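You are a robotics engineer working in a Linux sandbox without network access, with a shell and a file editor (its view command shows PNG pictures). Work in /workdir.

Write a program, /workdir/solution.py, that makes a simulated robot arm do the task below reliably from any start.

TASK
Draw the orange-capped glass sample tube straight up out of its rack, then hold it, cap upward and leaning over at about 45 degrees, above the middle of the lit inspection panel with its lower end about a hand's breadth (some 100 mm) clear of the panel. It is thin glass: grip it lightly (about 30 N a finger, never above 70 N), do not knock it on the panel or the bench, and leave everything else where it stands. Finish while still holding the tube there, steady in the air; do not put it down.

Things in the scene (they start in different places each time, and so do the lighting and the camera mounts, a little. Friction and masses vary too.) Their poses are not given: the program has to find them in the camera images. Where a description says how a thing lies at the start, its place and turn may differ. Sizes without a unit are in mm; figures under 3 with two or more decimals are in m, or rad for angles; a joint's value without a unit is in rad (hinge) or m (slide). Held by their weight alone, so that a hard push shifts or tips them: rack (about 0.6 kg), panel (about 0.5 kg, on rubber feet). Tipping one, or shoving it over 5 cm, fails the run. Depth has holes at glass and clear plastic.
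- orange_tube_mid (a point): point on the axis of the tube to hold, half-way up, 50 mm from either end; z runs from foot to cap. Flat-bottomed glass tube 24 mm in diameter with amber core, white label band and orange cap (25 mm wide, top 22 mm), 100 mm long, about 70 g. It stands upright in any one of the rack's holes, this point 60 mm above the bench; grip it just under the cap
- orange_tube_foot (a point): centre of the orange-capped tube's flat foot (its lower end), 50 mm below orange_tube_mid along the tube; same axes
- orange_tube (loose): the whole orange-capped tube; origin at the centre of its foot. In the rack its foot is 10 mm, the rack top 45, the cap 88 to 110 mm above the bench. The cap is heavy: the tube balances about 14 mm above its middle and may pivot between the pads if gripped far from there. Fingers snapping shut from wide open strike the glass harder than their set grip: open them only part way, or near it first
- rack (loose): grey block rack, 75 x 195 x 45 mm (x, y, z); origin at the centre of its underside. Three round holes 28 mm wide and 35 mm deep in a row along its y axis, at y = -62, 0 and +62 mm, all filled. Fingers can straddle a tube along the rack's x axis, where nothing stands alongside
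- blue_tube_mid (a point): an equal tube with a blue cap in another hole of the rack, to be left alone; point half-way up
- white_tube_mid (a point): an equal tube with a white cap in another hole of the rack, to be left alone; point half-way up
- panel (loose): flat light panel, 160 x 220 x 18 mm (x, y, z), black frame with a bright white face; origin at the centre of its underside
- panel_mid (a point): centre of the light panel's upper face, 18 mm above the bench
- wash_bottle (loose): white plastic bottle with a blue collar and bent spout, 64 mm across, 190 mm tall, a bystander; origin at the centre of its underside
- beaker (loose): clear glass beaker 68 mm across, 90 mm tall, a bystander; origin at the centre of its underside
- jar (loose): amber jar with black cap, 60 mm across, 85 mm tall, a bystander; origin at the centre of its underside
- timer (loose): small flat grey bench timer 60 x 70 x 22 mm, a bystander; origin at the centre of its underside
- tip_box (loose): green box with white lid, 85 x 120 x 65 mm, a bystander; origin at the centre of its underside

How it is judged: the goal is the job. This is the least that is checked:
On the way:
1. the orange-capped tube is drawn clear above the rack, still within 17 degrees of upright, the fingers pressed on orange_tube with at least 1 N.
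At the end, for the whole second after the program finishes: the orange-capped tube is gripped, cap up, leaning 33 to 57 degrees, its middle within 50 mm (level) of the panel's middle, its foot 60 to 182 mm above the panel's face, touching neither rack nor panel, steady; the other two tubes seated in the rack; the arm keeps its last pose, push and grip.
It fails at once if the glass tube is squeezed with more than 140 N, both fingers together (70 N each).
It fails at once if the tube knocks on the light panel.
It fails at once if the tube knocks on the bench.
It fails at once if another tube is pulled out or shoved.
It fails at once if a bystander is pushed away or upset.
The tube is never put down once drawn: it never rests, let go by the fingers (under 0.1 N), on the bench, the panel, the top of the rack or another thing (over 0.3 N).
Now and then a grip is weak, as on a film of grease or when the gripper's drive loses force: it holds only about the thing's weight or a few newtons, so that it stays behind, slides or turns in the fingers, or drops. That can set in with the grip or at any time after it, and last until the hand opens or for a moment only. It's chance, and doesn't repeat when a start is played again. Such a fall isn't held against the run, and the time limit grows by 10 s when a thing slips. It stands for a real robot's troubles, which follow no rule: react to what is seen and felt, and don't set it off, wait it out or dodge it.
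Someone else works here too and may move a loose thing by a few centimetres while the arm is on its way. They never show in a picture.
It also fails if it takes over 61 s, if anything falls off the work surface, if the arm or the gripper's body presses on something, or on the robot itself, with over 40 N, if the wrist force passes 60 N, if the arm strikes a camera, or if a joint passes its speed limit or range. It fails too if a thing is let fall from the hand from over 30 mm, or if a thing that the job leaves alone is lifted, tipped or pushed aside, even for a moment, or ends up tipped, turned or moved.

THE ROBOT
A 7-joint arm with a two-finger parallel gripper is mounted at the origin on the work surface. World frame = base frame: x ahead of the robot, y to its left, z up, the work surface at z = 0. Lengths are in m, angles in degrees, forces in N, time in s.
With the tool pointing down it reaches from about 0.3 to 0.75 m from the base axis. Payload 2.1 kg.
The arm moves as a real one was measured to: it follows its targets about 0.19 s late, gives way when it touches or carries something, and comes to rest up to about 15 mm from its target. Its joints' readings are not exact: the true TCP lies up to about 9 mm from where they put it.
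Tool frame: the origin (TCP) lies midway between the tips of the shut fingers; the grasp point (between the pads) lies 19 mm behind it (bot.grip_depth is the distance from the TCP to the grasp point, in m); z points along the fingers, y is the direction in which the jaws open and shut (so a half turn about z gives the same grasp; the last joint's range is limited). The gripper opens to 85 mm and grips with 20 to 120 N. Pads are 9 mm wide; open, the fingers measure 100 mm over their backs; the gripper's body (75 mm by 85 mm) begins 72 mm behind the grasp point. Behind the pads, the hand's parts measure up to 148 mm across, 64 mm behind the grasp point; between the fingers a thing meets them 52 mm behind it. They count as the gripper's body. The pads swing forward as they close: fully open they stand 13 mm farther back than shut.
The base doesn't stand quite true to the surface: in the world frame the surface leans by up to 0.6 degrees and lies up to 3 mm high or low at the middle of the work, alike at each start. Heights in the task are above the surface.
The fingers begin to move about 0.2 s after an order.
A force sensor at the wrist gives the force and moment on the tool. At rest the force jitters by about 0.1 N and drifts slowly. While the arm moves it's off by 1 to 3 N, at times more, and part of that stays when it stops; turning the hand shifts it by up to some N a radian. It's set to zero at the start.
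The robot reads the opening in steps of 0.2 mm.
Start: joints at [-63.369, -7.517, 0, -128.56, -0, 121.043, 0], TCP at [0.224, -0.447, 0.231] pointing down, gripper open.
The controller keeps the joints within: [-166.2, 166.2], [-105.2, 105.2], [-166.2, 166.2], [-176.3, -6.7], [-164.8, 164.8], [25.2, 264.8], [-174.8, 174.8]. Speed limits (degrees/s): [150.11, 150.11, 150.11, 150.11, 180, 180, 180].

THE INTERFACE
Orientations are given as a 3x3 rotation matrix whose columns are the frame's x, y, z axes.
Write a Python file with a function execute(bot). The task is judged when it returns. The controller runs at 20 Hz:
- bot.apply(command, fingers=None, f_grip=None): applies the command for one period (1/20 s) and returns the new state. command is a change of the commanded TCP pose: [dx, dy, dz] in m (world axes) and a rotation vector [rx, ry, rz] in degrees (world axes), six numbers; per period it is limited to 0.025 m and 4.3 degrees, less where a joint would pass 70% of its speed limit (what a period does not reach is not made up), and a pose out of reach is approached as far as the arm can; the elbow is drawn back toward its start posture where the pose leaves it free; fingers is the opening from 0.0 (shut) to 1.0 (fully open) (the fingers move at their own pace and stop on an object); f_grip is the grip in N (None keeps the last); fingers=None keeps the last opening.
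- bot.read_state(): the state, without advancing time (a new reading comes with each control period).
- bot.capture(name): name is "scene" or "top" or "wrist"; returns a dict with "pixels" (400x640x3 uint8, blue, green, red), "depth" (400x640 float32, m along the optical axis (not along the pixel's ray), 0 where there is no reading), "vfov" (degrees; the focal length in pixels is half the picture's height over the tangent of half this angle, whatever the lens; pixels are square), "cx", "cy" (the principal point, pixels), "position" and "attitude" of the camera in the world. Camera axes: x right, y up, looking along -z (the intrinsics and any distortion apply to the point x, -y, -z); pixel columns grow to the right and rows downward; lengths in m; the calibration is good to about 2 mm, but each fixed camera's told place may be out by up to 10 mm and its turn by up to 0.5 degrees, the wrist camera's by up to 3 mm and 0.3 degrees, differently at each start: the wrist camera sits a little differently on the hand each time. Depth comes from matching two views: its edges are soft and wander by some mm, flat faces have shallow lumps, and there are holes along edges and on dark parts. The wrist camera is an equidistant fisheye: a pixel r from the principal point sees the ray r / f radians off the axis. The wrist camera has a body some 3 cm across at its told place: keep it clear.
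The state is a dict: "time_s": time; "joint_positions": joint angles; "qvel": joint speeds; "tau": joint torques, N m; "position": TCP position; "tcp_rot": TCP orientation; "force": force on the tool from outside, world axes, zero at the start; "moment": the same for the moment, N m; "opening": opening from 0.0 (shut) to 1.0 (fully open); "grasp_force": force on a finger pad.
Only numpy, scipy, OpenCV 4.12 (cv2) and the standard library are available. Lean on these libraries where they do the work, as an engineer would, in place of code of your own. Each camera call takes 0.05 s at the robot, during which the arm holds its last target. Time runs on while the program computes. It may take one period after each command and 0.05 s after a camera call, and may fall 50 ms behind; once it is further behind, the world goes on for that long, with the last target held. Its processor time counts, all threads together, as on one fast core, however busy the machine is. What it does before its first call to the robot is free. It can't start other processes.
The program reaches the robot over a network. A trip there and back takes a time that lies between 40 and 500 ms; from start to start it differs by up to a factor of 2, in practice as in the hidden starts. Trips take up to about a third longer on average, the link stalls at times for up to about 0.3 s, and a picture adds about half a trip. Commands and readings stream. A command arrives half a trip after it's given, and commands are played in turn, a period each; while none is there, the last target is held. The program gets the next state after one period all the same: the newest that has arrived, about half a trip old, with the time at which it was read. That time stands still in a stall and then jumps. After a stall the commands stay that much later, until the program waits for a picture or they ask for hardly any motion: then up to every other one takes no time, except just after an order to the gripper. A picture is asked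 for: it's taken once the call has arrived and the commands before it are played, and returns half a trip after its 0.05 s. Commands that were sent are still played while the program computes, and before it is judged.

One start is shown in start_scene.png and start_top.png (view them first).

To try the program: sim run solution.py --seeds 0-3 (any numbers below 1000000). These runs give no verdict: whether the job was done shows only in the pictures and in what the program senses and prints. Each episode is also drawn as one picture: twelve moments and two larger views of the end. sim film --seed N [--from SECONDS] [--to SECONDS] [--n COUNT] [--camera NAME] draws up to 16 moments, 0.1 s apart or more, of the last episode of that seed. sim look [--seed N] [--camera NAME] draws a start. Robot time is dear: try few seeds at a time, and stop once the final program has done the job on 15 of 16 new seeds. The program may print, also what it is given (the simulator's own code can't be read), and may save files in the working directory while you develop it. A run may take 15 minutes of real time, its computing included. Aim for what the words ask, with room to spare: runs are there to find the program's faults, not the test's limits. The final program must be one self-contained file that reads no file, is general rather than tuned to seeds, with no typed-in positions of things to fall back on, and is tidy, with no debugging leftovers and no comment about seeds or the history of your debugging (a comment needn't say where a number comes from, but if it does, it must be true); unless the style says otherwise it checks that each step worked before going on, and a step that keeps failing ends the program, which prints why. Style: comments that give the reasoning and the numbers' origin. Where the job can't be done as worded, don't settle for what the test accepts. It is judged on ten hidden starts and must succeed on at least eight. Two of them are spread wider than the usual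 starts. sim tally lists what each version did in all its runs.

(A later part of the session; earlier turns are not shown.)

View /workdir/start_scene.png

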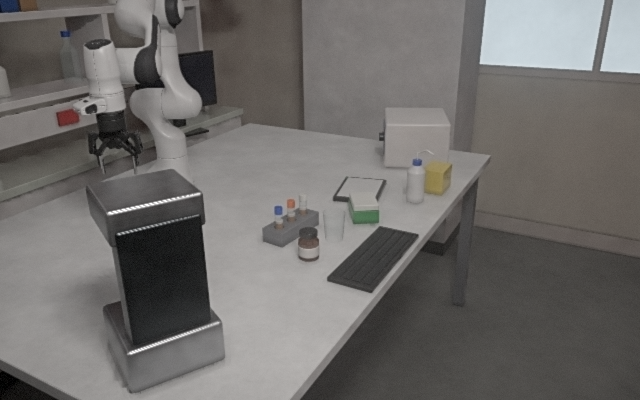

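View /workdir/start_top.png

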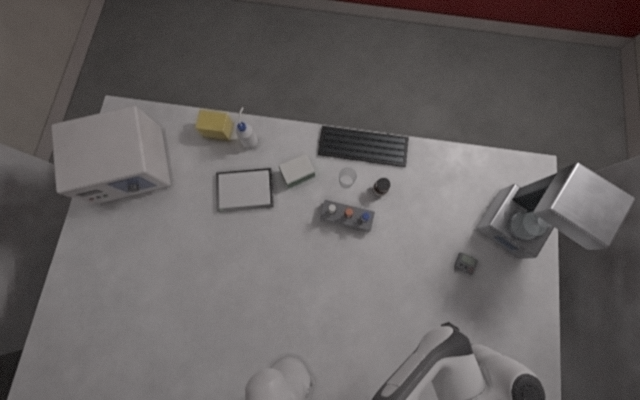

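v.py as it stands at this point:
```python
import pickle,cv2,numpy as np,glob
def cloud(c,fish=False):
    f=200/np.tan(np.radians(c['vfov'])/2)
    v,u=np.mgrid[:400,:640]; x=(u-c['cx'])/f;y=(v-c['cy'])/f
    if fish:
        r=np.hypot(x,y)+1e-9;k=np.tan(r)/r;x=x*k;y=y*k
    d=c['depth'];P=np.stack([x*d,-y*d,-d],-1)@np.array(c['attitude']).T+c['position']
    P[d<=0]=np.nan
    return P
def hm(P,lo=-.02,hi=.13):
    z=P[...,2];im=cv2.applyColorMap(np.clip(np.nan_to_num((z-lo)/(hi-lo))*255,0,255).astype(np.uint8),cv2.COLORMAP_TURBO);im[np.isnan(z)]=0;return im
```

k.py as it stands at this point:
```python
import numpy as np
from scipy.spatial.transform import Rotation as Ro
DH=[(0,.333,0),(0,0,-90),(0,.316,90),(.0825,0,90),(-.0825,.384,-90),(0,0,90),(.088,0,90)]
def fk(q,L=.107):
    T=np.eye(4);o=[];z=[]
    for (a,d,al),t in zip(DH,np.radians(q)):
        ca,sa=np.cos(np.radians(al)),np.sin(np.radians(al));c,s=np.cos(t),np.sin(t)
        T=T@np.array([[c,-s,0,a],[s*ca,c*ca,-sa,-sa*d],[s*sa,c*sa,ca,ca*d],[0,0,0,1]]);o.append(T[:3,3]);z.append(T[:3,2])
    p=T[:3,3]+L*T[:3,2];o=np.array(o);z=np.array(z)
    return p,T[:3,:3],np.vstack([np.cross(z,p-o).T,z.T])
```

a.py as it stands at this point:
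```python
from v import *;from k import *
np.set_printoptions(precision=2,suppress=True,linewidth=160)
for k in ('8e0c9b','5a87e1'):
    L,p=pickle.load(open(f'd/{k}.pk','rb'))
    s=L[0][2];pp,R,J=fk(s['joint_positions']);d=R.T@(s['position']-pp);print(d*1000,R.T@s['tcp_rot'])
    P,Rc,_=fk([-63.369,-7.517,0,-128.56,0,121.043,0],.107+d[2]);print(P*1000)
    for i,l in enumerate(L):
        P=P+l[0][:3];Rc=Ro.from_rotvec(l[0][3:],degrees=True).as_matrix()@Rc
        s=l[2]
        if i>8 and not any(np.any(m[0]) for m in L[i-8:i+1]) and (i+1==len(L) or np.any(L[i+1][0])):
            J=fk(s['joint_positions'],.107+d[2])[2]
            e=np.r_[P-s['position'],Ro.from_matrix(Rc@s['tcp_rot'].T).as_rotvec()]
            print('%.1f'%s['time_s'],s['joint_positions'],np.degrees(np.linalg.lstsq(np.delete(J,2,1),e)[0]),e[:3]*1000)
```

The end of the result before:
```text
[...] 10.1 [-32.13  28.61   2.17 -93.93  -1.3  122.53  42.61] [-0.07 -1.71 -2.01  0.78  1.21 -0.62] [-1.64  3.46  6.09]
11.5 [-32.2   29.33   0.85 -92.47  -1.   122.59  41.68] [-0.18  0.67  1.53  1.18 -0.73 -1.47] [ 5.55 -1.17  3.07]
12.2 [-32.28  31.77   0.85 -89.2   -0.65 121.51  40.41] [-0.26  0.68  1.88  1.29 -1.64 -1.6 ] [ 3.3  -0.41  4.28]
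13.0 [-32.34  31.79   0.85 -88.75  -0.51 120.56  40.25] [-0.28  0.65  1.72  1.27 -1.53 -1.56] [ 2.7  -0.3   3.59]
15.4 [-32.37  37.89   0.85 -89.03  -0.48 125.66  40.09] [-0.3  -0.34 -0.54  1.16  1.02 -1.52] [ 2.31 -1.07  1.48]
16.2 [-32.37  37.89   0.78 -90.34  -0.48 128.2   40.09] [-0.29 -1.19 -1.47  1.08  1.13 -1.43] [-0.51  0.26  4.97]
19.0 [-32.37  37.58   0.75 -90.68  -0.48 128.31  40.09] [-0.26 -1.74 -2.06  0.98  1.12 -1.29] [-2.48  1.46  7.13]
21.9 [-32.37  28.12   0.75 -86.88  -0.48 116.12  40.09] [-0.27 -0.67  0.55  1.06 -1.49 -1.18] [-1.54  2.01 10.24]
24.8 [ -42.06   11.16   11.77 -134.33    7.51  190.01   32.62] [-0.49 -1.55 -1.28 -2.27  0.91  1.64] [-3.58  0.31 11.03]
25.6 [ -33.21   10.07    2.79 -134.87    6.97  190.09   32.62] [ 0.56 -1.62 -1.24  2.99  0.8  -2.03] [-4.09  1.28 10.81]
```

```bash
cd /workdir; cat > a.py <<'E'
from v import *;from k import *
from scipy.optimize import least_squares
np.set_printoptions(precision=2,suppress=True,linewidth=160)
for k in ('8e0c9b','5a87e1'):
    L,p=pickle.load(open(f'd/{k}.pk','rb'))
    P,Rc,_=fk([-63.369,-7.517,0,-128.56,0,121.043,0],.29843)
    for i,l in enumerate(L):
        P=P+l[0][:3];Rc=Ro.from_rotvec(l[0][3:],degrees=True).as_matrix()@Rc
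        s=l[2]
        if i>60 and s['time_s']<23 and not any(np.any(m[0]) for m in L[i-8:i+1]) and (i+1==len(L) or np.any(L[i+1][0])):
            J=fk(s['joint_positions'],.29843)[2];Jf=fk(s['joint_positions'],.107)[2]
            e=np.r_[P-s['position'],Ro.from_matrix(Rc@s['tcp_rot'].T).as_rotvec()]
            eq=np.insert(np.linalg.lstsq(np.delete(J,2,1),e)[0],2,0)
            print('%.1f'%s['time_s'],s['joint_positions']-(q if 'q' in dir() else 0),*[(Jf.T@np.diag([kx]*3+[15]*3)@Jf+np.diag([40,30,50,25,35,25,10]))@eq for kx in (400,750)]);q=s['joint_positions']
E
python3 a.py
```

```text
5.6 [ -12.79   -8.29   42.05 -127.16    6.91  119.87  134.22] [ 0.44 -0.35  0.18  1.68 -0.7   0.75  0.34] [ 0.73 -0.72  0.42  2.65 -0.66  1.04  0.34]
6.4 [ 10.7    1.52 -10.03   0.44  -2.64   1.     2.51] [ 0.39 -0.42  0.17  1.77 -0.75  0.77  0.34] [ 0.66 -0.83  0.4   2.78 -0.72  1.08  0.34]
8.6 [ 16.14   9.49 -15.32  -5.19  -4.91  13.35   3.66] [ 0.43 -1.14  0.27  0.5  -0.76  0.8   0.34] [ 0.76 -1.62  0.6   0.85 -0.75  0.87  0.34]
9.4 [ 4.11  0.   -4.1  -0.47  0.    0.62  0.02] [ 0.42 -2.1   0.27  0.1  -0.78  0.81  0.35] [ 0.74 -2.97  0.6   0.35 -0.77  0.8   0.35]
10.1 [ 2.9  -0.63 -2.9  -0.52 -0.    0.08 -0.  ] [ 0.4  -2.37  0.25 -0.01 -0.7   0.8   0.34] [ 0.71 -3.37  0.57  0.21 -0.69  0.77  0.34]
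11.6 [ 3.24 -0.01 -3.25 -0.03  0.    0.09  0.  ] [ 0.41 -2.22  0.26  0.4  -0.68  0.8   0.34] [ 0.73 -3.25  0.58  0.84 -0.67  0.84  0.34]
12.4 [ 1.42 -0.   -1.42 -0.   -0.    0.    0.  ] [ 0.4  -2.38  0.25  0.7  -0.42  0.8   0.3 ] [ 0.72 -3.57  0.57  1.34 -0.41  0.89  0.3 ]
13.2 [ 1.08 -0.05 -1.08 -0.   -0.    0.   -0.  ] [ 0.39 -2.41  0.25  0.91 -0.12  0.76  0.25] [ 0.7  -3.67  0.57  1.69 -0.11  0.89  0.25]
15.6 [ 1.82  6.77 -1.88 -2.56  0.    9.57 -0.  ] [ 0.41 -0.68  0.26  0.25 -0.55  0.79  0.34] [ 0.74 -0.92  0.6   0.4  -0.55  0.83  0.34]
16.4 [ 0.36  0.66 -0.35  0.   -0.    0.43  0.  ] [ 0.41 -0.53  0.26  0.9  -0.46  0.8   0.33] [ 0.74 -0.83  0.6   1.4  -0.47  0.94  0.33]
19.2 [ 0.66  0.02 -0.63  0.04  0.    0.03 -0.  ] [ 0.35 -0.35  0.22  1.46 -0.23  0.76  0.3 ] [ 0.65 -0.69  0.52  2.28 -0.23  0.99  0.3 ]
22.1 [  0.23 -11.64  -0.17   5.88   0.   -16.59  -0.  ] [ 0.37 -2.47  0.24  1.91  0.2  -0.36  0.2 ] [ 0.67 -4.26  0.54  3.37  0.22 -0.07  0.2 ]
5.5 [-66.37  25.29   6.39  40.64  -2.25 -15.96 -98.08] [ 0.31 -0.54  0.14  1.76 -0.24 -0.5   0.32] [ 0.59 -1.44  0.42  2.69 -0.22 -0.23  0.32]
6.4 [ 1.91  0.79 -2.06  1.85 -0.   -1.57  0.28] [ 0.27 -0.46  0.18  1.79  0.32 -0.51  0.38] [ 0.61 -1.35  0.49  2.71  0.35 -0.24  0.38]
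8.5 [ 2.15  5.78 -2.63 -4.72  0.42  9.24  0.  ] [ 0.11 -1.43  0.16  0.45  0.6   0.7   0.28] [ 0.36 -2.21  0.4   0.89  0.61  0.76  0.28]
9.3 [ 0.17 -0.   -0.24 -1.01  1.01  2.28  0.  ] [ 0.   -2.95  0.13  0.08  0.61  0.73  0.08] [ 0.1  -4.56  0.25  0.67  0.62  0.72  0.08]
10.1 [ 0.15 -1.08 -0.22 -1.1   0.15  0.09 -0.  ] [ 0.03 -2.76  0.17 -0.13  0.59  0.72 -0.15] [ 0.05 -4.2   0.21  0.31  0.59  0.67 -0.15]
11.5 [-0.07  0.72 -1.32  1.47  0.31  0.06 -0.93] [-0.34 -0.53 -0.06  1.74  0.82  0.03 -0.42] [-0.68 -1.27 -0.35  2.65  0.8   0.31 -0.42]
12.2 [-0.08  2.44  0.    3.27  0.35 -1.08 -1.26] [-0.65 -0.74 -0.25  1.92  0.91 -0.49 -0.45] [-1.21 -1.8  -0.72  2.98  0.87 -0.19 -0.45]
13.0 [-0.06  0.02 -0.    0.45  0.14 -0.95 -0.16] [-0.73 -0.54 -0.3   1.66  0.89 -0.49 -0.44] [-1.33 -1.43 -0.81  2.57  0.85 -0.23 -0.44]
15.4 [-0.03  6.11 -0.   -0.28  0.04  5.1  -0.16] [-0.88 -0.82 -0.42  0.23  0.79  0.71 -0.41] [-1.58 -1.19 -1.02  0.45  0.75  0.74 -0.41]
16.2 [-0.   -0.   -0.07 -1.31 -0.    2.55  0.  ] [-0.88 -2.12 -0.44  0.08  0.72  0.74 -0.38] [-1.58 -3.24 -1.04  0.51  0.69  0.77 -0.38]
19.0 [-0.   -0.31 -0.03 -0.34  0.    0.1   0.  ] [-0.8  -2.93 -0.4  -0.05  0.66  0.71 -0.34] [-1.43 -4.52 -0.94  0.5   0.63  0.72 -0.34]
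21.9 [  0.    -9.46  -0.01   3.8    0.   -12.18  -0.  ] [-0.68 -3.15 -0.29  2.    0.76 -0.41 -0.32] [-1.22 -5.67 -0.73  3.6   0.72 -0.14 -0.32]
```

```bash
cd /workdir; cat > a.py <<'E'
from v import *
np.set_printoptions(precision=1,suppress=True,linewidth=160)
rows=[]
for k in ('8e0c9b','5a87e1'):
    L,p=pickle.load(open(f'd/{k}.pk','rb'))
    r=[]
    for i in (5,8):
        n,c,s=p[i];T=(cloud(c,1)-s['position'])@s['tcp_rot']*1000
        z=lambda a:cv2.resize(a[170:330,240:350],None,fx=3,fy=3,interpolation=cv2.INTER_NEAREST)
        r+=[z(c['pixels']),z(hm(T,-60,90))]
        h=cv2.cvtColor(c['pixels'],cv2.COLOR_BGR2HSV)
        if i==8:
            for v in range(195,315,4):print(v,h[v,295 if v<250 else 285],T[v,295 if v<250 else 285])
    rows.append(np.hstack(r))
cv2.imwrite('m.png',np.vstack(rows))
E
python3 a.py
```

View /workdir/m.png

```text
195 [105  15  33] [ 16.2  11.  168.3]
199 [ 8 11 91] [nan nan nan]
203 [ 12  50 128] [nan nan nan]
207 [ 12  66 127] [nan nan nan]
211 [ 12  72 127] [nan nan nan]
215 [ 12  69 129] [nan nan nan]
219 [ 12  32 136] [-13.4  -1.8   1.5]
223 [ 15   7 151] [-13.1  -2.2  -4.1]
227 [ 15   7 152] [-12.5  -2.5  -8.4]
231 [ 10   5 148] [nan nan nan]
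235 [ 20   5 148] [nan nan nan]
239 [ 10  11 144] [nan nan nan]
243 [  9  90 130] [-12.8  -4.1 -30.5]
247 [  9 122 140] [-13.2  -4.4 -35.9]
251 [ 10 127 157] [-13.3  -0.6 -40.5]
255 [ 10 127 157] [-13.3  -1.  -44.5]
259 [ 10 137 154] [-13.6  -1.4 -48.9]
263 [ 10 143 169] [-12.8  -1.6 -51. ]
267 [ 11 149 168] [-11.1  -1.5 -51. ]
271 [ 11 148 169] [ -8.5  -1.3 -49.5]
275 [ 11 148 165] [ -6.8  -1.2 -49.6]
279 [ 11 142 169] [ -5.   -1.1 -49.6]
283 [ 10 144 154] [ -3.2  -1.1 -49.8]
287 [ 10 141 143] [ -1.5  -1.  -50.1]
291 [ 10 141 130] [ -0.1  -1.1 -50.9]
295 [ 11 144 106] [  1.9  -0.9 -50.6]
299 [ 10 135  98] [  4.6  -0.7 -49.5]
303 [ 10 140  84] [  6.8  -0.6 -49.2]
307 [ 10 127  92] [  8.3  -0.6 -49.9]
311 [11 77 93] [nan nan nan]
195 [114  15  85] [ 10.8   9.3 147.2]
199 [120  11 112] [ 12.7   8.8 139.4]
203 [  9  34 143] [nan nan nan]
207 [ 11  62 149] [nan nan nan]
211 [ 11  62 148] [nan nan nan]
215 [ 11  62 145] [nan nan nan]
219 [ 11  59 142] [nan nan nan]
223 [  8  18 171] [-12.6  -2.1  -2.7]
227 [  0   4 178] [-11.7  -2.3  -6.4]
231 [  0   2 139] [nan nan nan]
235 [  0   2 136] [nan nan nan]
239 [  0   0 135] [nan nan nan]
243 [  7  24 139] [nan nan nan]
247 [  8 101 167] [-11.9  -4.2 -32.9]
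251 [  8 135 178] [-13.8  -0.7 -41.5]
255 [  8 133 180] [-13.6  -1.1 -45.1]
259 [  8 138 177] [-13.8  -1.5 -49.5]
263 [  9 139 176] [-13.   -1.6 -51.3]
267 [  9 141 157] [-11.2  -1.6 -51.2]
271 [  9 140 153] [-10.1  -1.6 -52.6]
275 [  9 141 152] [ -8.1  -1.5 -52.1]
279 [  9 138 152] [ -6.6  -1.5 -52.5]
283 [  9 143 141] [ -4.2  -1.3 -51.5]
287 [  9 137 143] [ -2.6  -1.3 -52. ]
291 [  9 139 139] [ -0.7  -1.2 -51.9]
295 [  9 141 137] [  0.6  -1.2 -52.8]
299 [  9 137 140] [  2.8  -1.1 -52.4]
303 [  9 137 141] [  4.9  -0.9 -52.1]
307 [  9 135 142] [  7.3  -0.8 -51.4]
311 [  9 133 125] [  9.   -0.7 -52. ]
```

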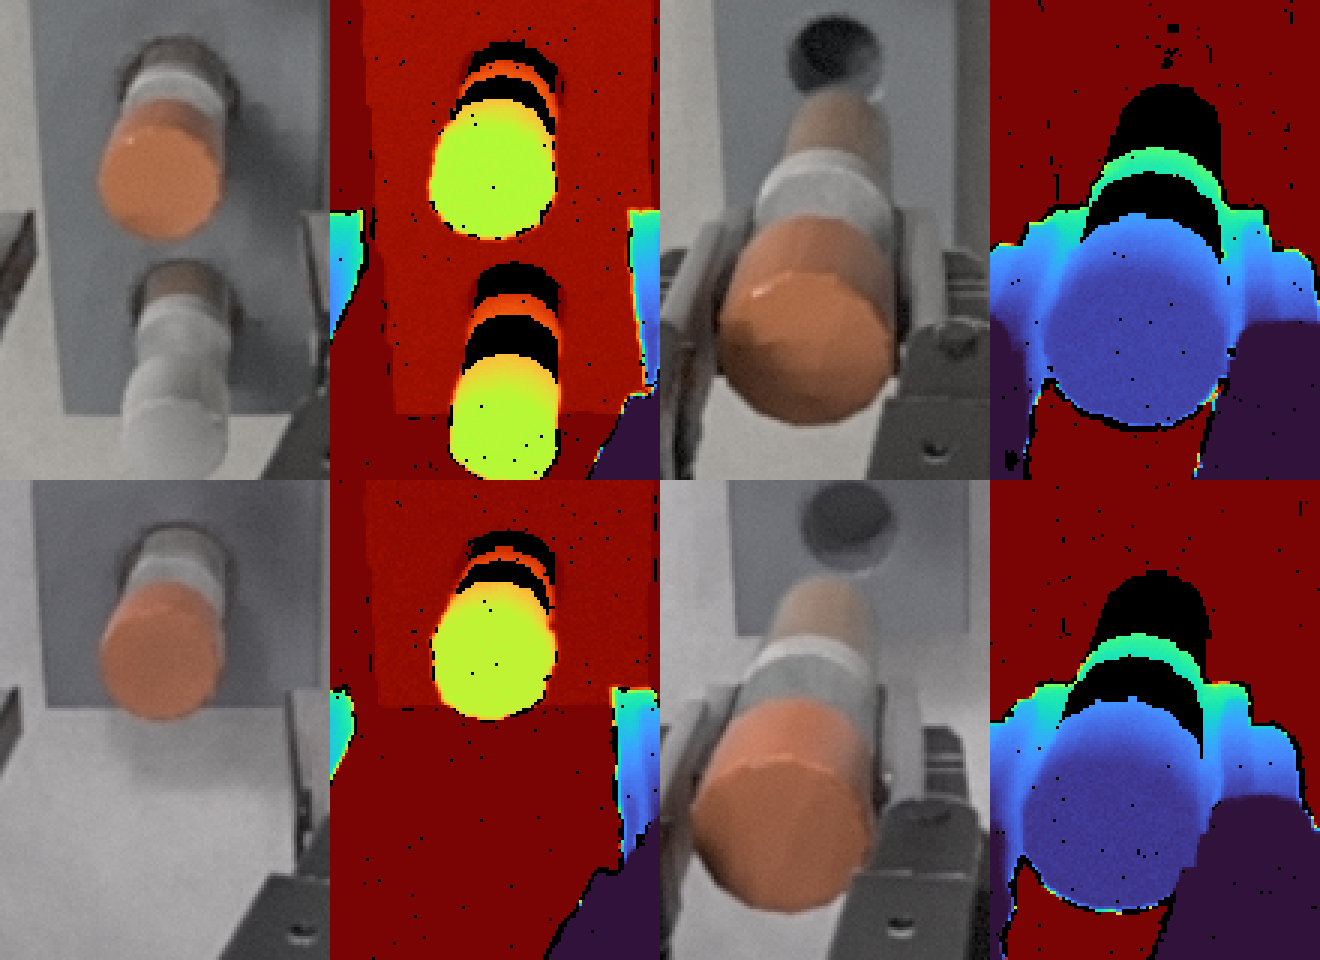

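```bash
cd /workdir; cat > solution.py <<'E'
"""Draw the orange-capped tube from its rack and hold it, leaning, over the light panel.

The top camera gives rough places only (its told pose may be 20 mm out at the bench).
Every precise move is closed through the wrist camera, which sees fingers and target in
one picture, so that the errors of the joint readings cancel. Each step is checked, and
a tube that stays behind or falls is looked for and gripped afresh.

Lengths are in m, angles in rad. A hand pose is [x, y, z, tilt_x, tilt_y, yaw]: the hand
points straight down, is turned by yaw, then tilted by the level rotation vector.
"""
from collections import deque
from typing import NamedTuple

import cv2
import numpy as np
from scipy.optimize import least_squares
from scipy.spatial.transform import Rotation

# Sizes from the task. Places along the tube are measured from the top of its cap.
TUBE_LENGTH, TUBE_RADIUS = 0.100, 0.012
CAP_LENGTH, CAP_RADIUS = 0.022, 0.0125
BALANCE = 0.036
RACK_SIZE, RACK_HEIGHT, HOLE_DEPTH = (0.075, 0.195), 0.045, 0.035
PANEL_SIZE, PANEL_HEIGHT = (0.160, 0.220), 0.018
LEAN, FOOT_CLEARANCE = np.radians(45), 0.100
STROKE, PERIOD = 0.085, 0.05
LABEL = (0.041, 0.053)     # the white band, as measured in wrist pictures

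GRIP = 30.0                # N a finger, as the task asks
GRIP_AFTER_SLIP = 45.0     # half as much again, still well short of the 70 N allowed
GRIP_PLACE = 0.033         # 11 mm under the cap and 3 mm above the balance point
APPROACH_GAP = 0.047       # 11 mm of room on either side of the cap
SLIP = 0.004               # well above the scatter of the tube's fitted place in the hand
TRAVEL_HEIGHT = 0.24       # fingertips pass 50 mm over the tallest bystander
PAD_FACE_X = -0.0038       # side of a fingertip in the tool frame, as wrist depth shows it
ATTEMPTS = 4

UP = np.array([0.0, 0.0, 1.0])
POINTING_DOWN = np.diag([1.0, -1.0, -1.0])


class StepFailed(Exception):
    """A step did not work; another attempt may."""


class GiveUp(Exception):
    """There is no safe way to go on."""


# ---------------------------------------------------------------- geometry

def unit(v):
    return v / np.linalg.norm(v)


def level(azimuth):
    return np.array([np.cos(azimuth), np.sin(azimuth), 0.0])


def azimuth_of(v):
    return np.arctan2(v[1], v[0])


def angle_between(a, b):
    return np.arccos(np.clip(a @ b, -1.0, 1.0))


def wrap(angle, period=2 * np.pi):
    return (angle + period / 2) % period - period / 2


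def swing(a, b):
    """The smallest rotation that takes direction a to direction b."""
    return Rotation.align_vectors([b], [a])[0]


def attitude_of(pose):
    turn = Rotation.from_rotvec([pose[3], pose[4], 0.0]) * Rotation.from_rotvec(pose[5] * UP)
    return turn.as_matrix() @ POINTING_DOWN


def pose_of(position, attitude):
    """The yaw is kept within a half turn of the bearing from the base, like the last joint,
    so that a straight line between two poses never winds that joint past its stop."""
    tilt = swing(-UP, attitude[:, 2])
    bearing = azimuth_of(position)
    yaw = bearing + wrap(azimuth_of(tilt.inv().apply(attitude[:, 0])) - bearing)
    return np.r_[position, tilt.as_rotvec()[:2], yaw]


def upright_pose(position, yaw):
    return np.r_[position, 0.0, 0.0, yaw]


def raised(pose, height):
    return pose + np.r_[0.0, 0.0, height, 0.0, 0.0, 0.0]


class Tube(NamedTuple):
    top: np.ndarray    # centre of the cap's upper face
    axis: np.ndarray   # from foot to cap

    def at(self, place):
        return self.top - place * self.axis

    def in_hand(self, pose):
        attitude = attitude_of(pose)
        return Tube((self.top - pose[:3]) @ attitude, self.axis @ attitude)

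    def in_world(self, pose):
        attitude = attitude_of(pose)
        return Tube(pose[:3] + attitude @ self.top, attitude @ self.axis)

    def coordinates(self, points):
        """Each point's place along the tube and its distance from the axis."""
        offset = self.top - points
        place = offset @ self.axis
        return place, np.linalg.norm(offset - place[:, None] * self.axis, axis=1)

    def stands(self):
        return angle_between(self.axis, UP) < np.radians(30)


# ---------------------------------------------------------------- vision

class View:
    """A picture as a cloud of world points, with their heights above the bench."""

    def __init__(self, picture, fisheye, shift=0.0):
        self.fisheye = fisheye
        self.origin = np.asarray(picture["position"]) + shift
        self.attitude = np.asarray(picture["attitude"])
        depth = picture["depth"]
        self.focal = depth.shape[0] / 2 / np.tan(np.radians(picture["vfov"]) / 2)
        self.centre = np.array([picture["cx"], picture["cy"]])
        rows, cols = np.indices(depth.shape, dtype=np.float32)
        x = (cols - np.float32(self.centre[0])) / np.float32(self.focal)
        y = (rows - np.float32(self.centre[1])) / np.float32(self.focal)
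        if fisheye:
            off_axis = np.hypot(x, y) + 1e-6
            stretch = np.tan(off_axis) / off_axis
            x, y = x * stretch, y * stretch
        self.valid = depth > 0
        local = np.dstack([x * depth, -y * depth, -depth])
        self.points = cv2.transform(local, np.c_[self.attitude, self.origin])
        self.hsv = cv2.cvtColor(picture["pixels"], cv2.COLOR_BGR2HSV)
        self.bench = self._fit_bench()
        self.height = self.height_of(self.points)

    def _fit_bench(self):
        """Plane z = a x + b y + c, grown from the low points so the panel is left out."""
        points = self.points[::6, ::6][self.valid[::6, ::6]].astype(float)
        points = points[(np.abs(points[:, 2]) < 0.035) & (np.hypot(*points[:, :2].T) < 0.9)]
        if len(points) < 100:
            raise StepFailed("the bench is not in view")
        design = np.c_[points[:, :2], np.ones(len(points))]
        plane = np.array([0.0, 0.0, np.percentile(points[:, 2], 25)])
        for band in (0.007, 0.006, 0.004, 0.003):
            near = np.abs(design @ plane - points[:, 2]) < band
            plane = np.linalg.lstsq(design[near], points[near, 2], rcond=None)[0]
        return plane

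    def height_of(self, points):
        a, b, c = self.bench.tolist()
        return points[..., 2] - (a * points[..., 0] + b * points[..., 1] + c)

    def is_hole(self, points):
        """Whether the picture lacks depth where these world points appear."""
        local = (points - self.origin) @ self.attitude
        image = local[..., :2] * [1, -1] / -local[..., 2:]
        if self.fisheye:
            radius = np.linalg.norm(image, axis=-1, keepdims=True) + 1e-9
            image = image * np.arctan(radius) / radius
        pixel = np.rint(image * self.focal + self.centre).astype(int)
        pixel = np.clip(pixel, 0, np.array(self.valid.shape[::-1]) - 1)
        return ~self.valid[pixel[..., 1], pixel[..., 0]]

    def orange(self):
        """Cap pixels: hue about 10 and saturation about 140 in the wrist pictures. The
        amber of the cores and the jar is behind glass and so has no depth."""
        return self.valid & (cv2.inRange(self.hsv, (3, 85, 55), (17, 255, 255)) > 0)


def find_cap(view, near=None, reach=np.inf):
    """Points of the largest orange patch that has the cap's size, or None."""
    x, y = view.points[..., 0], view.points[..., 1]
    mask = view.orange() & (view.height > 0.0) & (view.height < 0.40)
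    mask &= (x > 0.1) & (np.hypot(x, y) < 0.9)
    count, labels, stats, _ = cv2.connectedComponentsWithStats(mask.astype(np.uint8))
    for label in 1 + np.argsort(-stats[1:count, cv2.CC_STAT_AREA])[:12]:
        points = view.points[labels == label].astype(float)
        centre = np.median(points, axis=0)
        pixel_size = np.linalg.norm(centre - view.origin) / view.focal
        area = len(points) * pixel_size ** 2
        # The cap shows 490 to 740 mm2; allow for its being partly hidden.
        if 120e-6 < area < 1300e-6 and (near is None or np.linalg.norm(centre - near) < reach):
            return points[np.linalg.norm(points - centre, axis=1) < 0.025]
    return None


def guess_tube(view, cap):
    """A first estimate. A cap that is high up belongs to a standing tube; a lying tube runs
    from its cap in the direction in which its glass leaves holes in the depth."""
    centre = np.median(cap, axis=0)
    if view.height_of(centre) > 0.080:
        return Tube(np.r_[centre[:2], np.percentile(cap[:, 2], 75)], UP)
    centre = centre + 0.8 * CAP_RADIUS * unit(centre - view.origin)
    axes = np.array([level(a) for a in np.radians(np.arange(0, 360, 4))])
    glass = np.r_[np.linspace(0.026, 0.038, 4), np.linspace(0.058, 0.094, 10)] - CAP_LENGTH / 2
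    holes = view.is_hole(centre - axes[:, None] * glass[:, None]).mean(axis=1)
    best = holes >= 0.8 * holes.max()
    best &= axes @ axes[holes.argmax()] > 0.7
    axis = unit(axes[best].mean(axis=0))
    return Tube(centre + axis * CAP_LENGTH / 2, axis)


def fit_tube(view, cap, tube):
    """Fit the cap's cylinder to the orange points and the glass's to the label band."""
    cap = cap[::max(1, len(cap) // 400)]
    close = (np.abs(view.points - tube.top.astype(np.float32)) < 0.07).all(axis=2)
    others = view.points[close & view.valid & ~view.orange()].astype(float)

    def moved(start, change):
        across = np.linalg.svd(start.axis[None])[2][1:]
        axis = unit(start.axis + change[3:] @ across / LABEL[0])
        return Tube(start.top + change[:3], axis)

    def misfit(change, start, label):
        trial = moved(start, change)
        place, radius = trial.coordinates(cap)
        out = np.c_[radius - CAP_RADIUS, np.abs(place - CAP_LENGTH / 2) - CAP_LENGTH / 2]
        to_cap = np.linalg.norm(np.maximum(out, 0), axis=1) + np.minimum(out.max(axis=1), 0)
        return np.r_[to_cap, trial.coordinates(label)[1] - TUBE_RADIUS]

    for band in (0.006, 0.003):
        place, radius = tube.coordinates(others)
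        label = others[(place > LABEL[0]) & (place < LABEL[1])
                       & (np.abs(radius - TUBE_RADIUS) < band)]
        # Only the strip that faces the camera: pads and bench touch the glass elsewhere.
        side = unit(np.cross(tube.axis, view.origin - tube.top))
        front = np.cross(side, tube.axis)
        label = label[(np.abs((label - tube.top) @ side) < 0.009) & ((label - tube.top) @ front > 0)]
        label = label[::max(1, len(label) // 100)]
        fit = least_squares(misfit, np.zeros(5), args=(tube, label), loss="soft_l1",
                            f_scale=0.0007, x_scale=0.001, ftol=1e-3, max_nfev=15)
        tube = moved(tube, fit.x)
    return tube


def find_block(view, size, height, near, reach, bright=False):
    """Centre of the top face and heading of the long side of a flat block, or None.

    A rectangle of the known size is slid and turned over a map of the bench. Hidden cells
    count for nothing either way, so the hand may cover part of the block."""
    cell = 0.005
    half = int((reach + max(size) / 2 + 0.04) / cell)
    seen = view.valid & (view.height < height + 0.006)
    cells = np.rint((view.points[seen][:, :2] - near[:2]) / cell).astype(int) + half
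    heights, values = view.height[seen], view.hsv[..., 2][seen]
    inside = ((cells >= 0) & (cells <= 2 * half)).all(axis=1)
    on_bench, on_top = np.abs(heights) < 0.006, np.abs(heights - height) < 0.006
    if bright:    # tells the panel from the dark keyboard, which is just as high
        on_top &= values > 0.6 * np.median(values[on_bench])
    bench, top = np.zeros((2, 2 * half + 1, 2 * half + 1), np.float32)
    bench[tuple(cells[inside & on_bench].T)] = 1
    top[tuple(cells[inside & on_top].T)] = 1

    margin = int((max(size) / 2 + 0.04) / cell)
    grid = np.moveaxis(np.indices((2 * margin + 1,) * 2) - margin, 0, -1) * cell
    best = (-np.inf, None, None)
    for heading in np.radians(np.arange(0, 180, 3)):
        along, across = grid @ level(heading)[:2], grid @ level(heading + np.pi / 2)[:2]
        edge = np.maximum(np.abs(across) - size[0] / 2, np.abs(along) - size[1] / 2)
        # Inside the outline the top is expected, in a 15 mm rim round it the bench.
        template = (np.clip(-edge / cell, -1, 1) * (edge < 0.015)).astype(np.float32)
        score = cv2.matchTemplate(top - bench, template, cv2.TM_CCORR)
        index = np.unravel_index(score.argmax(), score.shape)
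        if score[index] > best[0]:
            best = (score[index], np.array(index), heading, edge < 0)
    _, (row, col), heading, outline = best
    window = np.s_[row:row + 2 * margin + 1, col:col + 2 * margin + 1]
    if top[window][outline].mean() < 0.3 or bench[window][outline].mean() > 0.1:
        return None
    centre = near[:2] + (np.array([row, col]) + margin - half) * cell
    return np.r_[centre, view.bench @ np.r_[centre, 1.0] + height], heading


def camera_shift(view, hand):
    """How far the wrist camera is from its told place, in tool axes. The fingers are where
    the tool frame says, so any offset with which they appear is the camera's."""
    x, y, z = ((view.points[view.valid] - hand[:3]) @ attitude_of(hand)).T
    fingers = (np.abs(x) < 0.012) & (np.abs(y) < 0.045)
    shanks, tips = fingers & (z > -0.040) & (z < -0.020), fingers & (z > -0.014) & (z < -0.006)
    if min((tips & (y > 0)).sum(), (tips & (y < 0)).sum()) < 15:
        raise StepFailed("the fingers are not in the wrist picture")
    middle = (np.percentile(y[shanks & (y < 0)], 95) + np.percentile(y[shanks & (y > 0)], 5)) / 2
    return np.clip([PAD_FACE_X - np.percentile(x[tips], 30), -middle, 0.0], -0.004, 0.004)


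def highest_on_way(view, start, end):
    """Height of the tallest thing within 70 mm of a level path; the arm itself is higher."""
    low = view.valid & (view.height > 0.03) & (view.height < 0.23)
    offset, path = view.points[low][:, :2] - start[:2], end[:2] - start[:2]
    share = np.clip(offset @ path / (path @ path + 1e-9), 0, 1)
    near = np.linalg.norm(offset - share[:, None] * path, axis=1) < 0.07
    return view.height[low][near].max(initial=0.0)


def obstruction(view, tube, grasp):
    """How many points of other things the open hand would meet on its way down to a grasp."""
    points = view.points[view.valid & (view.height > 0.008) & (view.height < 0.2)]
    place, radius = tube.coordinates(points)
    points = points[(radius > CAP_RADIUS + 0.005) | (np.abs(place - 0.05) > 0.056)]
    x, y, z = np.abs((points - grasp[:3]) @ attitude_of(grasp)).T
    above = points[:, 2] > grasp[2]
    fingers = (x < 0.010) & (y < APPROACH_GAP / 2 + 0.011)
    body = (x < 0.040) & (y < 0.075) & (z > 0.055)
    return int((above & (fingers | body)).sum())


# ---------------------------------------------------------------- arm

class Arm:
    """Smooth moves with the joints' friction fed forward.

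    The arm acts like a spring to its target, and dry friction holds each joint about a
    degree short. When a joint reverses, the hand would stray up to 5 mm, more than the
    tube's 2 mm of play in its hole; so each joint's target leads by its friction."""

    # Modified Denavit-Hartenberg rows (a, d, alpha) of a Panda; they reproduce the readings.
    LINKS = ((0, 0.333, 0), (0, 0, -90), (0, 0.316, 90), (0.0825, 0, 90),
             (-0.0825, 0.384, -90), (0, 0, 90), (0.088, 0, 90))
    FLANGE, TCP = 0.107, 0.2984
    # With these springs the arm's logged errors at rest come out as near-constant torques;
    # FRICTION (N m) is a little under half the step in them when a joint reverses.
    JOINT_SPRING = np.diag([40.0, 30, 50, 25, 35, 25, 10])
    FLANGE_SPRING = np.diag([400.0, 400, 400, 15, 15, 15])
    FRICTION = np.array([0.45, 0.95, 0.3, 0.8, 0.6, 0.55, 0.3])
    REVERSAL = np.radians(0.15)    # joint travel over which the lead builds up

    def __init__(self, bot):
        self.bot = bot
        self.state = bot.read_state()
        self.aim = self.pose()
        self.sent = (self.aim[:3].copy(), attitude_of(self.aim))
        self.sliding = np.zeros(7)
        self.gap, self.grip = STROKE, GRIP

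    def pose(self):
        return pose_of(np.asarray(self.state["position"]), np.asarray(self.state["tcp_rot"]))

    def opening(self):
        return self.state["opening"] * STROKE

    def _jacobians(self):
        """Jacobians of the TCP and of the flange."""
        frame, origins, axes = np.eye(4), [], []
        for (a, d, alpha), angle in zip(self.LINKS, np.radians(self.state["joint_positions"])):
            ca, sa = np.cos(np.radians(alpha)), np.sin(np.radians(alpha))
            c, s = np.cos(angle), np.sin(angle)
            frame = frame @ [[c, -s, 0, a], [s * ca, c * ca, -sa, -sa * d],
                             [s * sa, c * sa, ca, ca * d], [0, 0, 0, 1]]
            origins.append(frame[:3, 3])
            axes.append(frame[:3, 2])
        origins, axes = np.array(origins), np.array(axes)
        return [np.hstack([np.cross(axes, origins[-1] + length * axes[-1] - origins), axes]).T
                for length in (self.TCP, self.FLANGE)]

    def step(self, aim):
        """Play one control period toward a new aim."""
        tcp, flange = self._jacobians()
        attitude = attitude_of(aim)
        turn = Rotation.from_matrix(attitude @ attitude_of(self.aim).T).as_rotvec()
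        travel = np.linalg.lstsq(tcp, np.r_[aim[:3] - self.aim[:3], turn], rcond=0.02)[0]
        self.sliding = np.clip(self.sliding + travel / self.REVERSAL, -1, 1)
        spring = self.JOINT_SPRING + flange.T @ self.FLANGE_SPRING @ flange
        lead = tcp @ np.linalg.solve(spring, self.FRICTION * self.sliding)

        target = Rotation.from_rotvec(lead[3:]).as_matrix() @ attitude
        shift = aim[:3] + lead[:3] - self.sent[0]
        turn = Rotation.from_matrix(target @ self.sent[1].T).as_rotvec(degrees=True)
        turn *= min(1.0, 4.0 / (np.linalg.norm(turn) + 1e-9))    # the controller's limit is 4.3
        self.sent = (self.sent[0] + shift,
                     Rotation.from_rotvec(turn, degrees=True).as_matrix() @ self.sent[1])
        self.aim = aim
        self.state = self.bot.apply(np.r_[shift, turn], fingers=self.gap / STROKE, f_grip=self.grip)

    def wait(self, seconds):
        for _ in range(round(seconds / PERIOD)):
            self.step(self.aim)

    def move_by(self, change, speed=0.10, turn_rate=0.6, watch=None):
        """Move along a straight line at these mean speeds and come to rest. watch() is
        called every period and may raise."""
        duration = 0.25 + max(np.linalg.norm(change[:3]) / speed,
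                              np.linalg.norm(change[3:]) / turn_rate)
        start, steps = self.aim, int(np.ceil(duration / PERIOD))
        for phase in np.linspace(0, np.pi, steps + 1)[1:]:
            self.step(start + change * (1 - np.cos(phase)) / 2)
            if watch:
                watch()
        # The arm and the link lag by 0.3 s or more. Rest is judged by the readings' own
        # clock, since they stand still when the link stalls.
        began, recent = self.state["time_s"], deque(maxlen=4)
        while self.state["time_s"] < began + 1.5:
            self.step(self.aim)
            if watch:
                watch()
            if not recent or self.state["time_s"] > recent[-1]["time_s"]:
                recent.append(self.state)
            drift = np.linalg.norm(recent[-1]["position"] - recent[0]["position"])
            if self.state["time_s"] > began + 0.5 and len(recent) == 4 and drift < 0.0005:
                break

    def move_to(self, goal, **how):
        """Moving by what is missing carries the arm's present sag over to the new aim."""
        self.move_by(goal - self.pose(), **how)

    def force_watch(self, limit, what):
        """A watch that raises when the upward force changes by more than limit (N) for three
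        periods running; the sensor is off by up to 3 N in motion."""
        before, recent = self.state["force"][2], deque([0.0], maxlen=3)

        def watch():
            recent.append(abs(self.state["force"][2] - before))
            if min(recent) > limit:
                raise StepFailed(what)
        return watch

    def open(self):
        self.gap, self.grip = APPROACH_GAP, GRIP
        self.wait(0.8)

    def close(self):
        """Near the glass at 30 mm/s, so that the pads do not strike it; then grip."""
        while self.gap > 2 * TUBE_RADIUS - 0.004:
            self.gap -= 0.030 * PERIOD
            self.step(self.aim)
        self.gap = 0.0
        self.wait(0.6)


# ---------------------------------------------------------------- the job

class Job:
    def __init__(self, bot):
        self.bot, self.arm = bot, Arm(bot)
        # The arm is still at rest, so this picture gives the camera's told mount exactly.
        picture, hand = bot.capture("wrist"), self.arm.pose()
        self.mount = ((picture["position"] - hand[:3]) @ attitude_of(hand),
                      attitude_of(hand).T @ picture["attitude"])
        self.shift = None       # the mount's error, found at the first look
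        self.overview = self.panel = None
        self.held = None        # the tube in tool axes, while it is in the hand

    def run(self):
        for attempt in range(ATTEMPTS):
            try:
                tube = self.survey() if self.panel is None else self.recover()
                self.draw(self.grip(self.approach(tube)))
                self.present()
                return
            except StepFailed as failure:
                print(f"attempt {attempt + 1} at {self.arm.state['time_s']:.1f} s: {failure}")
        raise GiveUp(f"{ATTEMPTS} attempts failed")

    # -- looking

    def look(self):
        """A wrist picture and the hand's pose at the moment it was taken."""
        picture = self.bot.capture("wrist")
        attitude = picture["attitude"] @ self.mount[1].T
        hand = pose_of(picture["position"] - attitude @ self.mount[0], attitude)
        if self.shift is None:
            self.shift = camera_shift(View(picture, fisheye=True), hand)
        return View(picture, fisheye=True, shift=attitude @ self.shift), hand

    def look_at_tube(self, expected, reach):
        view, hand = self.look()
        cap = find_cap(view, expected.top, reach)
        if cap is None:
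            raise StepFailed("the tube is not where it was last seen")
        return view, hand, fit_tube(view, cap, guess_tube(view, cap))

    def look_in_hand(self):
        """Update the tube's place in the hand; also returns how far it has slipped."""
        view, hand = self.look()
        expected = self.held.in_world(hand)
        cap = find_cap(view, expected.top, 0.07)
        if cap is None:
            self.held = None
            raise StepFailed("the tube is no longer in the hand")
        # Start from the cap as seen now, in case the tube has slid a long way.
        slid = np.median(expected.coordinates(cap)[0]) - CAP_LENGTH / 4
        start = Tube(expected.at(slid), expected.axis) if abs(slid) > CAP_LENGTH / 2 else expected
        now = fit_tube(view, cap, start).in_hand(hand)
        slip = max(np.linalg.norm(now.top - self.held.top),
                   GRIP_PLACE * angle_between(now.axis, self.held.axis))
        self.held = now
        return view, hand, slip

    def survey(self):
        """Rough places of the panel and the tube, from above."""
        view = View(self.bot.capture("top"), fisheye=False)
        # The search covers the whole half ring ahead that the arm reaches.
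        panel = find_block(view, PANEL_SIZE, PANEL_HEIGHT, np.array([0.5, 0.0]), 0.5, bright=True)
        cap = find_cap(view)
        if panel is None or cap is None:
            raise StepFailed("the top camera does not show both the panel and the orange cap")
        self.overview, self.panel = view, panel[0]
        return guess_tube(view, cap)

    # -- picking up

    def plan_grasp(self, view, tube, yaw_now):
        """The hand comes from above. Its jaws cross the rack, or a lying tube."""
        centre = tube.at(GRIP_PLACE)
        if tube.stands():
            centre[2] -= self.bot.grip_depth
            rack = find_block(view, RACK_SIZE, RACK_HEIGHT, centre, 0.075)
            headings = [rack[1]] if rack else yaw_now + np.radians([0, 30, -30, 60, -60, 90])
        else:
            # Crosswise the narrow pads resist turning least, so grip at the balance point;
            # tips 7 mm past the axis stay 5 mm clear of what the tube lies on.
            centre, rack = tube.at(BALANCE) - 0.007 * UP, None
            headings = [azimuth_of(tube.axis)]
        if not 0.27 < np.hypot(*centre[:2]) < 0.80:
            raise GiveUp("the tube is out of reach")
        # Of the two equal grasps take the one nearer the present yaw, if the last joint,
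        # which is about the yaw less the bearing, then stays 35 degrees from its stop.
        bearing, grasps = azimuth_of(centre), []
        for heading in headings:
            yaw = yaw_now + wrap(heading - yaw_now, np.pi)
            if abs(yaw - bearing) > np.radians(140):
                yaw = bearing + wrap(heading - bearing, np.pi)
            grasps.append(upright_pose(centre, yaw))
        if rack:
            return grasps[0]
        grasp = min(grasps, key=lambda pose: obstruction(view, tube, pose))
        if obstruction(view, tube, grasp) > 60:
            raise GiveUp("there is no room for the fingers beside the tube")
        return grasp

    def approach(self, tube):
        """Travel high, find the tube with the wrist camera and straddle it."""
        arm = self.arm
        arm.gap = APPROACH_GAP
        if self.shift is None:
            yaw = self.plan_grasp(self.overview, tube, azimuth_of(tube.top))[5]
        else:
            yaw = arm.pose()[5]
        arm.move_to(upright_pose([*tube.top[:2], TRAVEL_HEIGHT], yaw), speed=0.25, turn_rate=0.8)
        view, hand, tube = self.look_at_tube(tube, 0.15)
        grasp = self.plan_grasp(view, tube, hand[5])

        # Line up with the tips 20 mm above the tube. Anything more than a small correction
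        # means that it has been moved, and perhaps turned.
        for _ in range(5):
            rise = max(tube.top[2], grasp[2] + 0.020) + 0.020 - grasp[2]
            arm.move_by(raised(grasp, rise) - hand, turn_rate=0.8)
            view, hand, seen = self.look_at_tube(tube, 0.10)
            grasp, tube = self.follow(view, grasp, tube, seen), seen
            if np.linalg.norm((grasp - hand)[:2]) < 0.0025 and abs(grasp[5] - hand[5]) < 0.06:
                break
        else:
            raise StepFailed("the hand does not settle above the tube")

        # The pads are 9 mm wide, so the tube must be within 2 mm of their middle line;
        # a like error between the jaws is taken up by the tube's play in its hole.
        for _ in range(4):
            arm.move_by(grasp - hand, speed=0.05,
                        watch=arm.force_watch(6.0, "the fingers met something on the way down"))
            view, hand, seen = self.look_at_tube(tube, 0.05)
            if np.linalg.norm(seen.top - tube.top) > 0.008:
                raise StepFailed("the tube moved while the hand came down")
            grasp, tube = self.follow(view, grasp, tube, seen), seen
            error = (grasp - hand)[:3] @ attitude_of(hand)
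            if (np.abs(error) < [0.0015, 0.0015, 0.0025]).all():
                return tube
        if (np.abs(error) > 0.003).any():
            raise StepFailed("the fingers do not settle round the tube")
        return tube

    def follow(self, view, grasp, before, now):
        """The grasp brought up to date with a new sight of the tube."""
        if np.linalg.norm(now.top - before.top) > 0.008:
            return self.plan_grasp(view, now, grasp[5])
        return np.r_[grasp[:3] + now.at(GRIP_PLACE) - before.at(GRIP_PLACE), grasp[3:]]

    def pads_on_tube(self):
        return abs(self.arm.opening() - 2 * TUBE_RADIUS) < 0.005

    def grip_is_firm(self):
        return self.pads_on_tube() and self.arm.state["grasp_force"] > 0.6 * GRIP

    def grip(self, tube):
        self.arm.close()
        if not self.grip_is_firm():
            raise StepFailed(f"poor grip: {self.arm.state['grasp_force']:.0f} N "
                             f"at {1000 * self.arm.opening():.0f} mm")
        self.held = tube.in_hand(self.arm.pose())
        return self.look_in_hand()[1]

    def draw(self, start):
        """Straight up. The first 15 mm try the grip while the tube is still deep in its hole."""
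        arm = self.arm
        seat = self.held.in_world(start).at(TUBE_LENGTH)
        try:
            arm.move_by(raised(np.zeros(6), 0.015), speed=0.03,
                        watch=arm.force_watch(5.0, "the tube sticks"))
            _, hand, slip = self.look_in_hand()
            if slip > SLIP or not self.grip_is_firm():
                raise StepFailed(f"the grip is weak: the tube slipped {1000 * slip:.0f} mm")
        except StepFailed:
            if self.held is not None:    # seat it again, so that opening lets nothing fall
                lifted = self.held.in_world(arm.pose()).at(TUBE_LENGTH)[2] - seat[2]
                arm.move_by(raised(np.zeros(6), -max(lifted, 0.0)), speed=0.03)
                self.held = None
            raise
        # Carry the foot 30 mm over the tallest thing on the way, the other caps included.
        clear = highest_on_way(self.overview, start, self.panel) + 0.030
        clear = max(clear, PANEL_HEIGHT + FOOT_CLEARANCE)
        arm.move_by(np.r_[start[:2] - hand[:2], 0.0, 0.0, 0.0, 0.0]
                    + raised(np.zeros(6), clear - self.held.in_world(hand).at(TUBE_LENGTH)[2]),
                    speed=0.06, watch=self.hold_watch)
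        for _ in range(3):
            view, hand, _ = self.check_hold()
            short = clear - view.height_of(self.held.in_world(hand).at(TUBE_LENGTH))
            if short < 0.015:
                return
            arm.move_by(raised(np.zeros(6), short), speed=0.04, watch=self.hold_watch)
        raise StepFailed("the tube keeps sliding down as it is lifted")

    # -- holding

    def hold_watch(self):
        if self.arm.opening() < TUBE_RADIUS:
            self.held = None
            raise StepFailed("the tube slipped out of the fingers")

    def check_hold(self):
        """In the air there is nowhere to grip afresh, so a slip is met with a firmer grip,
        and the later moves go by where the tube now sits."""
        view, hand, slip = self.look_in_hand()
        self.hold_watch()
        if slip > SLIP:
            print(f"the tube slipped {1000 * slip:.0f} mm in the fingers")
            self.arm.grip = GRIP_AFTER_SLIP
        return view, hand, slip

    def showing_pose(self, start, towards):
        """The pose, turned least from start, that leans the cap towards this azimuth with the
        tube's middle over the panel's and its foot at the asked height."""
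        axis = np.sin(LEAN) * level(towards) + np.cos(LEAN) * UP
        attitude = attitude_of(start)
        attitude = swing(attitude @ self.held.axis, axis).as_matrix() @ attitude
        middle = self.panel + (FOOT_CLEARANCE + axis[2] * TUBE_LENGTH / 2) * UP
        return pose_of(middle - attitude @ self.held.at(TUBE_LENGTH / 2), attitude)

    def choose_lean(self, hand):
        """The yaw from which to tilt the hand, and the azimuth to lean the cap towards.

        The fingers end up pointing 60 degrees to one side of straight out from the base:
        the hand then lies on the near side, away from the bystanders, without the elbow
        folding up. A tube gripped lengthwise is leant onto one pad, which bears it."""
        bearing, options = azimuth_of(self.panel), []
        askew = angle_between(self.held.axis, -UP)
        for heading in bearing + np.radians([-60, 60]):
            towards = heading if askew > LEAN else heading + np.pi
            if askew < LEAN / 2:
                yaws = heading + np.radians([-90, 90])
            else:
                yaws = [towards - azimuth_of(POINTING_DOWN @ self.held.axis)]
            options += [(bearing + wrap(yaw - bearing), towards) for yaw in yaws]
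        return min(options, key=lambda o: abs(o[0] - hand[5])
                   + 10 * max(0.0, abs(o[0] - bearing) - np.radians(120)))

    def present(self):
        arm = self.arm
        hand = arm.pose()
        yaw, towards = self.choose_lean(hand)
        goal = self.showing_pose(upright_pose(hand[:3], yaw), towards)
        # Cross over at the present height; sink only once the panel has been seen close up.
        goal[2] = max(goal[2], hand[2])
        arm.move_to(goal, speed=0.13, watch=self.hold_watch)

        steady = 0
        for _ in range(10):
            view, hand, slip = self.check_hold()
            panel = find_block(view, PANEL_SIZE, PANEL_HEIGHT, self.panel, 0.10, bright=True)
            if panel is None:
                continue
            self.panel = panel[0]
            tube = self.held.in_world(hand)
            aside = np.linalg.norm((tube.at(TUBE_LENGTH / 2) - self.panel)[:2])
            clearance = tube.at(TUBE_LENGTH)[2] - self.panel[2]
            lean = angle_between(tube.axis, UP)
            if (aside > 0.010 or abs(clearance - FOOT_CLEARANCE) > 0.008
                    or abs(lean - LEAN) > np.radians(3)):
                steady = 0
                arm.move_by(self.showing_pose(hand, towards) - hand, speed=0.06,
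                            watch=self.hold_watch)
                continue
            # Two pictures in a row must show it in place, and still in the fingers.
            steady = steady + 1 if slip < SLIP / 2 else 0
            if steady == 2:
                print(f"holding the tube at {np.degrees(lean):.0f} degrees, {1000 * aside:.0f} mm "
                      f"from the panel's middle, its foot {1000 * clearance:.0f} mm above it, "
                      f"with {arm.state['grasp_force']:.0f} N")
                return
            arm.wait(0.5)
        raise GiveUp("the tube could not be seen steady over the panel; it is still in the hand")

    # -- starting again

    def recover(self):
        """Back away with the fingers open and find the tube, wherever it now is."""
        arm = self.arm
        if self.held is not None:
            raise GiveUp("a step failed with the tube in the air; it is still in the hand")
        arm.open()
        hand = arm.pose()
        arm.move_by(raised(np.zeros(6), max(0.0, 0.16 - hand[2])), speed=0.08)
        arm.move_to(upright_pose([*hand[:2], TRAVEL_HEIGHT], hand[5]), speed=0.15, turn_rate=0.8)
        for step_back in (False, True):
            if step_back:    # the hand itself may be hiding the tube from both cameras
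                back = 0.33 * level(azimuth_of(hand))
                arm.move_to(upright_pose(back + 0.35 * UP, hand[5]), speed=0.25)
            for camera in ("wrist", "top", "scene"):
                view = self.look()[0] if camera == "wrist" else View(self.bot.capture(camera), False)
                cap = find_cap(view)
                if cap is not None:
                    return guess_tube(view, cap)
        raise StepFailed("no camera shows the orange cap")


def execute(bot):
    try:
        Job(bot).run()
    except GiveUp as reason:
        print(f"stopped: {reason}")
E
cat > a.py <<'E'
from v import *;import solution as S,time
np.set_printoptions(precision=2,suppress=True,linewidth=160)
for k in ('8e0c9b','5a87e1'):
    L,p=pickle.load(open(f'd/{k}.pk','rb'))
    t=time.process_time();v=S.View(p[0][1],False);print(S.find_block(v,S.PANEL_SIZE,.018,np.array([.5,0]),.5,True),time.process_time()-t)
    g=S.guess_tube(v,S.find_cap(v));print(g,S.find_block(v,S.RACK_SIZE,.045,g.top,.075))
    for i in range(3,10):
        n,c,s=p[i];t=time.process_time();v=S.View(c,True);h=S.pose_of(s['position'],s['tcp_rot']);t1=time.process_time()
        cap=S.find_cap(v);g=S.guess_tube(v,cap)
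        if i==9:g=g._replace(axis=-s['tcp_rot'][:,2])
        T=S.fit_tube(v,cap,g);t2=time.process_time()
        print(i,T.top*1000,T.in_hand(h).top*1000,T.in_hand(h).axis*57.3,S.camera_shift(v,h)*1000 if i<7 else '',v.bench*1000,'%.3f %.3f'%(t1-t,t2-t1),np.degrees(S.find_block(v,S.RACK_SIZE,.045,g.top,.075)[1]) if i<6 else '')
E
python3 a.py
```

```text
(array([ 0.48, -0.07,  0.03]), np.float64(1.4660765716752369)) 0.08601634700000016
Tube(top=array([0.44, 0.26, 0.12]), axis=array([0., 0., 1.])) (array([0.44, 0.27, 0.05]), np.float64(1.2566370614359172))
3 [439.28 260.58 116.13] [  0.03  -1.51 113.74] [  1.35   0.41 -57.28] [-0.48  2.17  0.  ] [0.17 5.67 4.66] 0.016 0.019 72.0
4 [439.25 260.21 115.74] [ 0.87  0.18 18.45] [  1.43  -0.38 -57.28] [-0.35  2.11  0.  ] [0.27 4.49 4.4 ] 0.029 0.065 69.0
5 [438.84 260.25 115.79] [ 0.89  1.44 18.8 ] [  1.73   0.17 -57.27] [-0.55  2.1   0.  ] [0.28 4.21 4.49] 0.031 0.064 72.0
6 [438.73 260.43 115.58] [ -0.37  -0.56 -49.76] [  0.83   0.32 -57.29] [0.21 0.18 0.  ] [0.69 3.58 4.27] 0.017 0.083 
7 [440.21 260.24 115.61] [ -0.41  -1.86 -49.71] [  0.96  -0.48 -57.29]  [0.88 3.65 4.17] 0.029 0.080 
8 [447.59 263.65 236.96] [ -0.43  -1.84 -49.71] [  0.94  -0.43 -57.29]  [0.36 4.31 4.6 ] 0.016 0.081 
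9 [415.57 243.34 247.91] [ -0.36  -1.76 -49.85] [  1.01  -0.3  -57.29]  [ 6.7  -6.54  6.03] 0.029 0.082 
(array([0.44, 0.19, 0.02]), np.float64(1.6755160819145565)) 0.06918386800000009
Tube(top=array([ 0.59, -0.34,  0.11]), axis=array([0., 0., 1.])) (array([ 0.57, -0.28,  0.04]), np.float64(1.8849555921538759))
3 [ 593.74 -368.94  114.28] [ 24.13  -1.72 115.77] [  0.7    0.64 -57.29] [-0.1  -0.68  0.  ] [ -0.23 -11.23   0.23] 0.006 0.018 108.0
4 [ 593.52 -367.64  114.22] [25.51  1.01 21.05] [ -0.38  -0.11 -57.3 ] [-0.37 -0.72  0.  ] [ -0.   -11.93  -0.15] 0.021 0.074 108.0
5 [ 592.74 -368.05  114.  ] [ 1.83  1.57 21.69] [ -0.23   0.08 -57.3 ] [-0.23 -0.83  0.  ] [ -0.43 -12.66  -0.4 ] 0.030 0.065 108.0
6 [ 592.61 -367.25  113.8 ] [ -0.82   1.87 -52.09] [ -0.05  -0.41 -57.3 ] [ 3.91 -3.07  0.  ] [ -0.58 -13.24  -0.67] 0.018 0.096 
7 [ 593.19 -366.96  113.87] [ -0.89   1.08 -52.12] [ -0.15  -0.44 -57.3 ]  [ -0.58 -13.08  -0.64] 0.018 0.096 
8 [ 591.44 -366.9   240.77] [ -0.88   1.15 -52.17] [ -0.08  -0.17 -57.3 ]  [ -0.51 -12.88  -0.34] 0.015 0.093 
9 [ 560.03 -348.27  249.84] [ -0.95   0.74 -52.23] [  0.17  -0.37 -57.3 ]  [ -7.5  -22.3    1.62] 0.016 0.081
```

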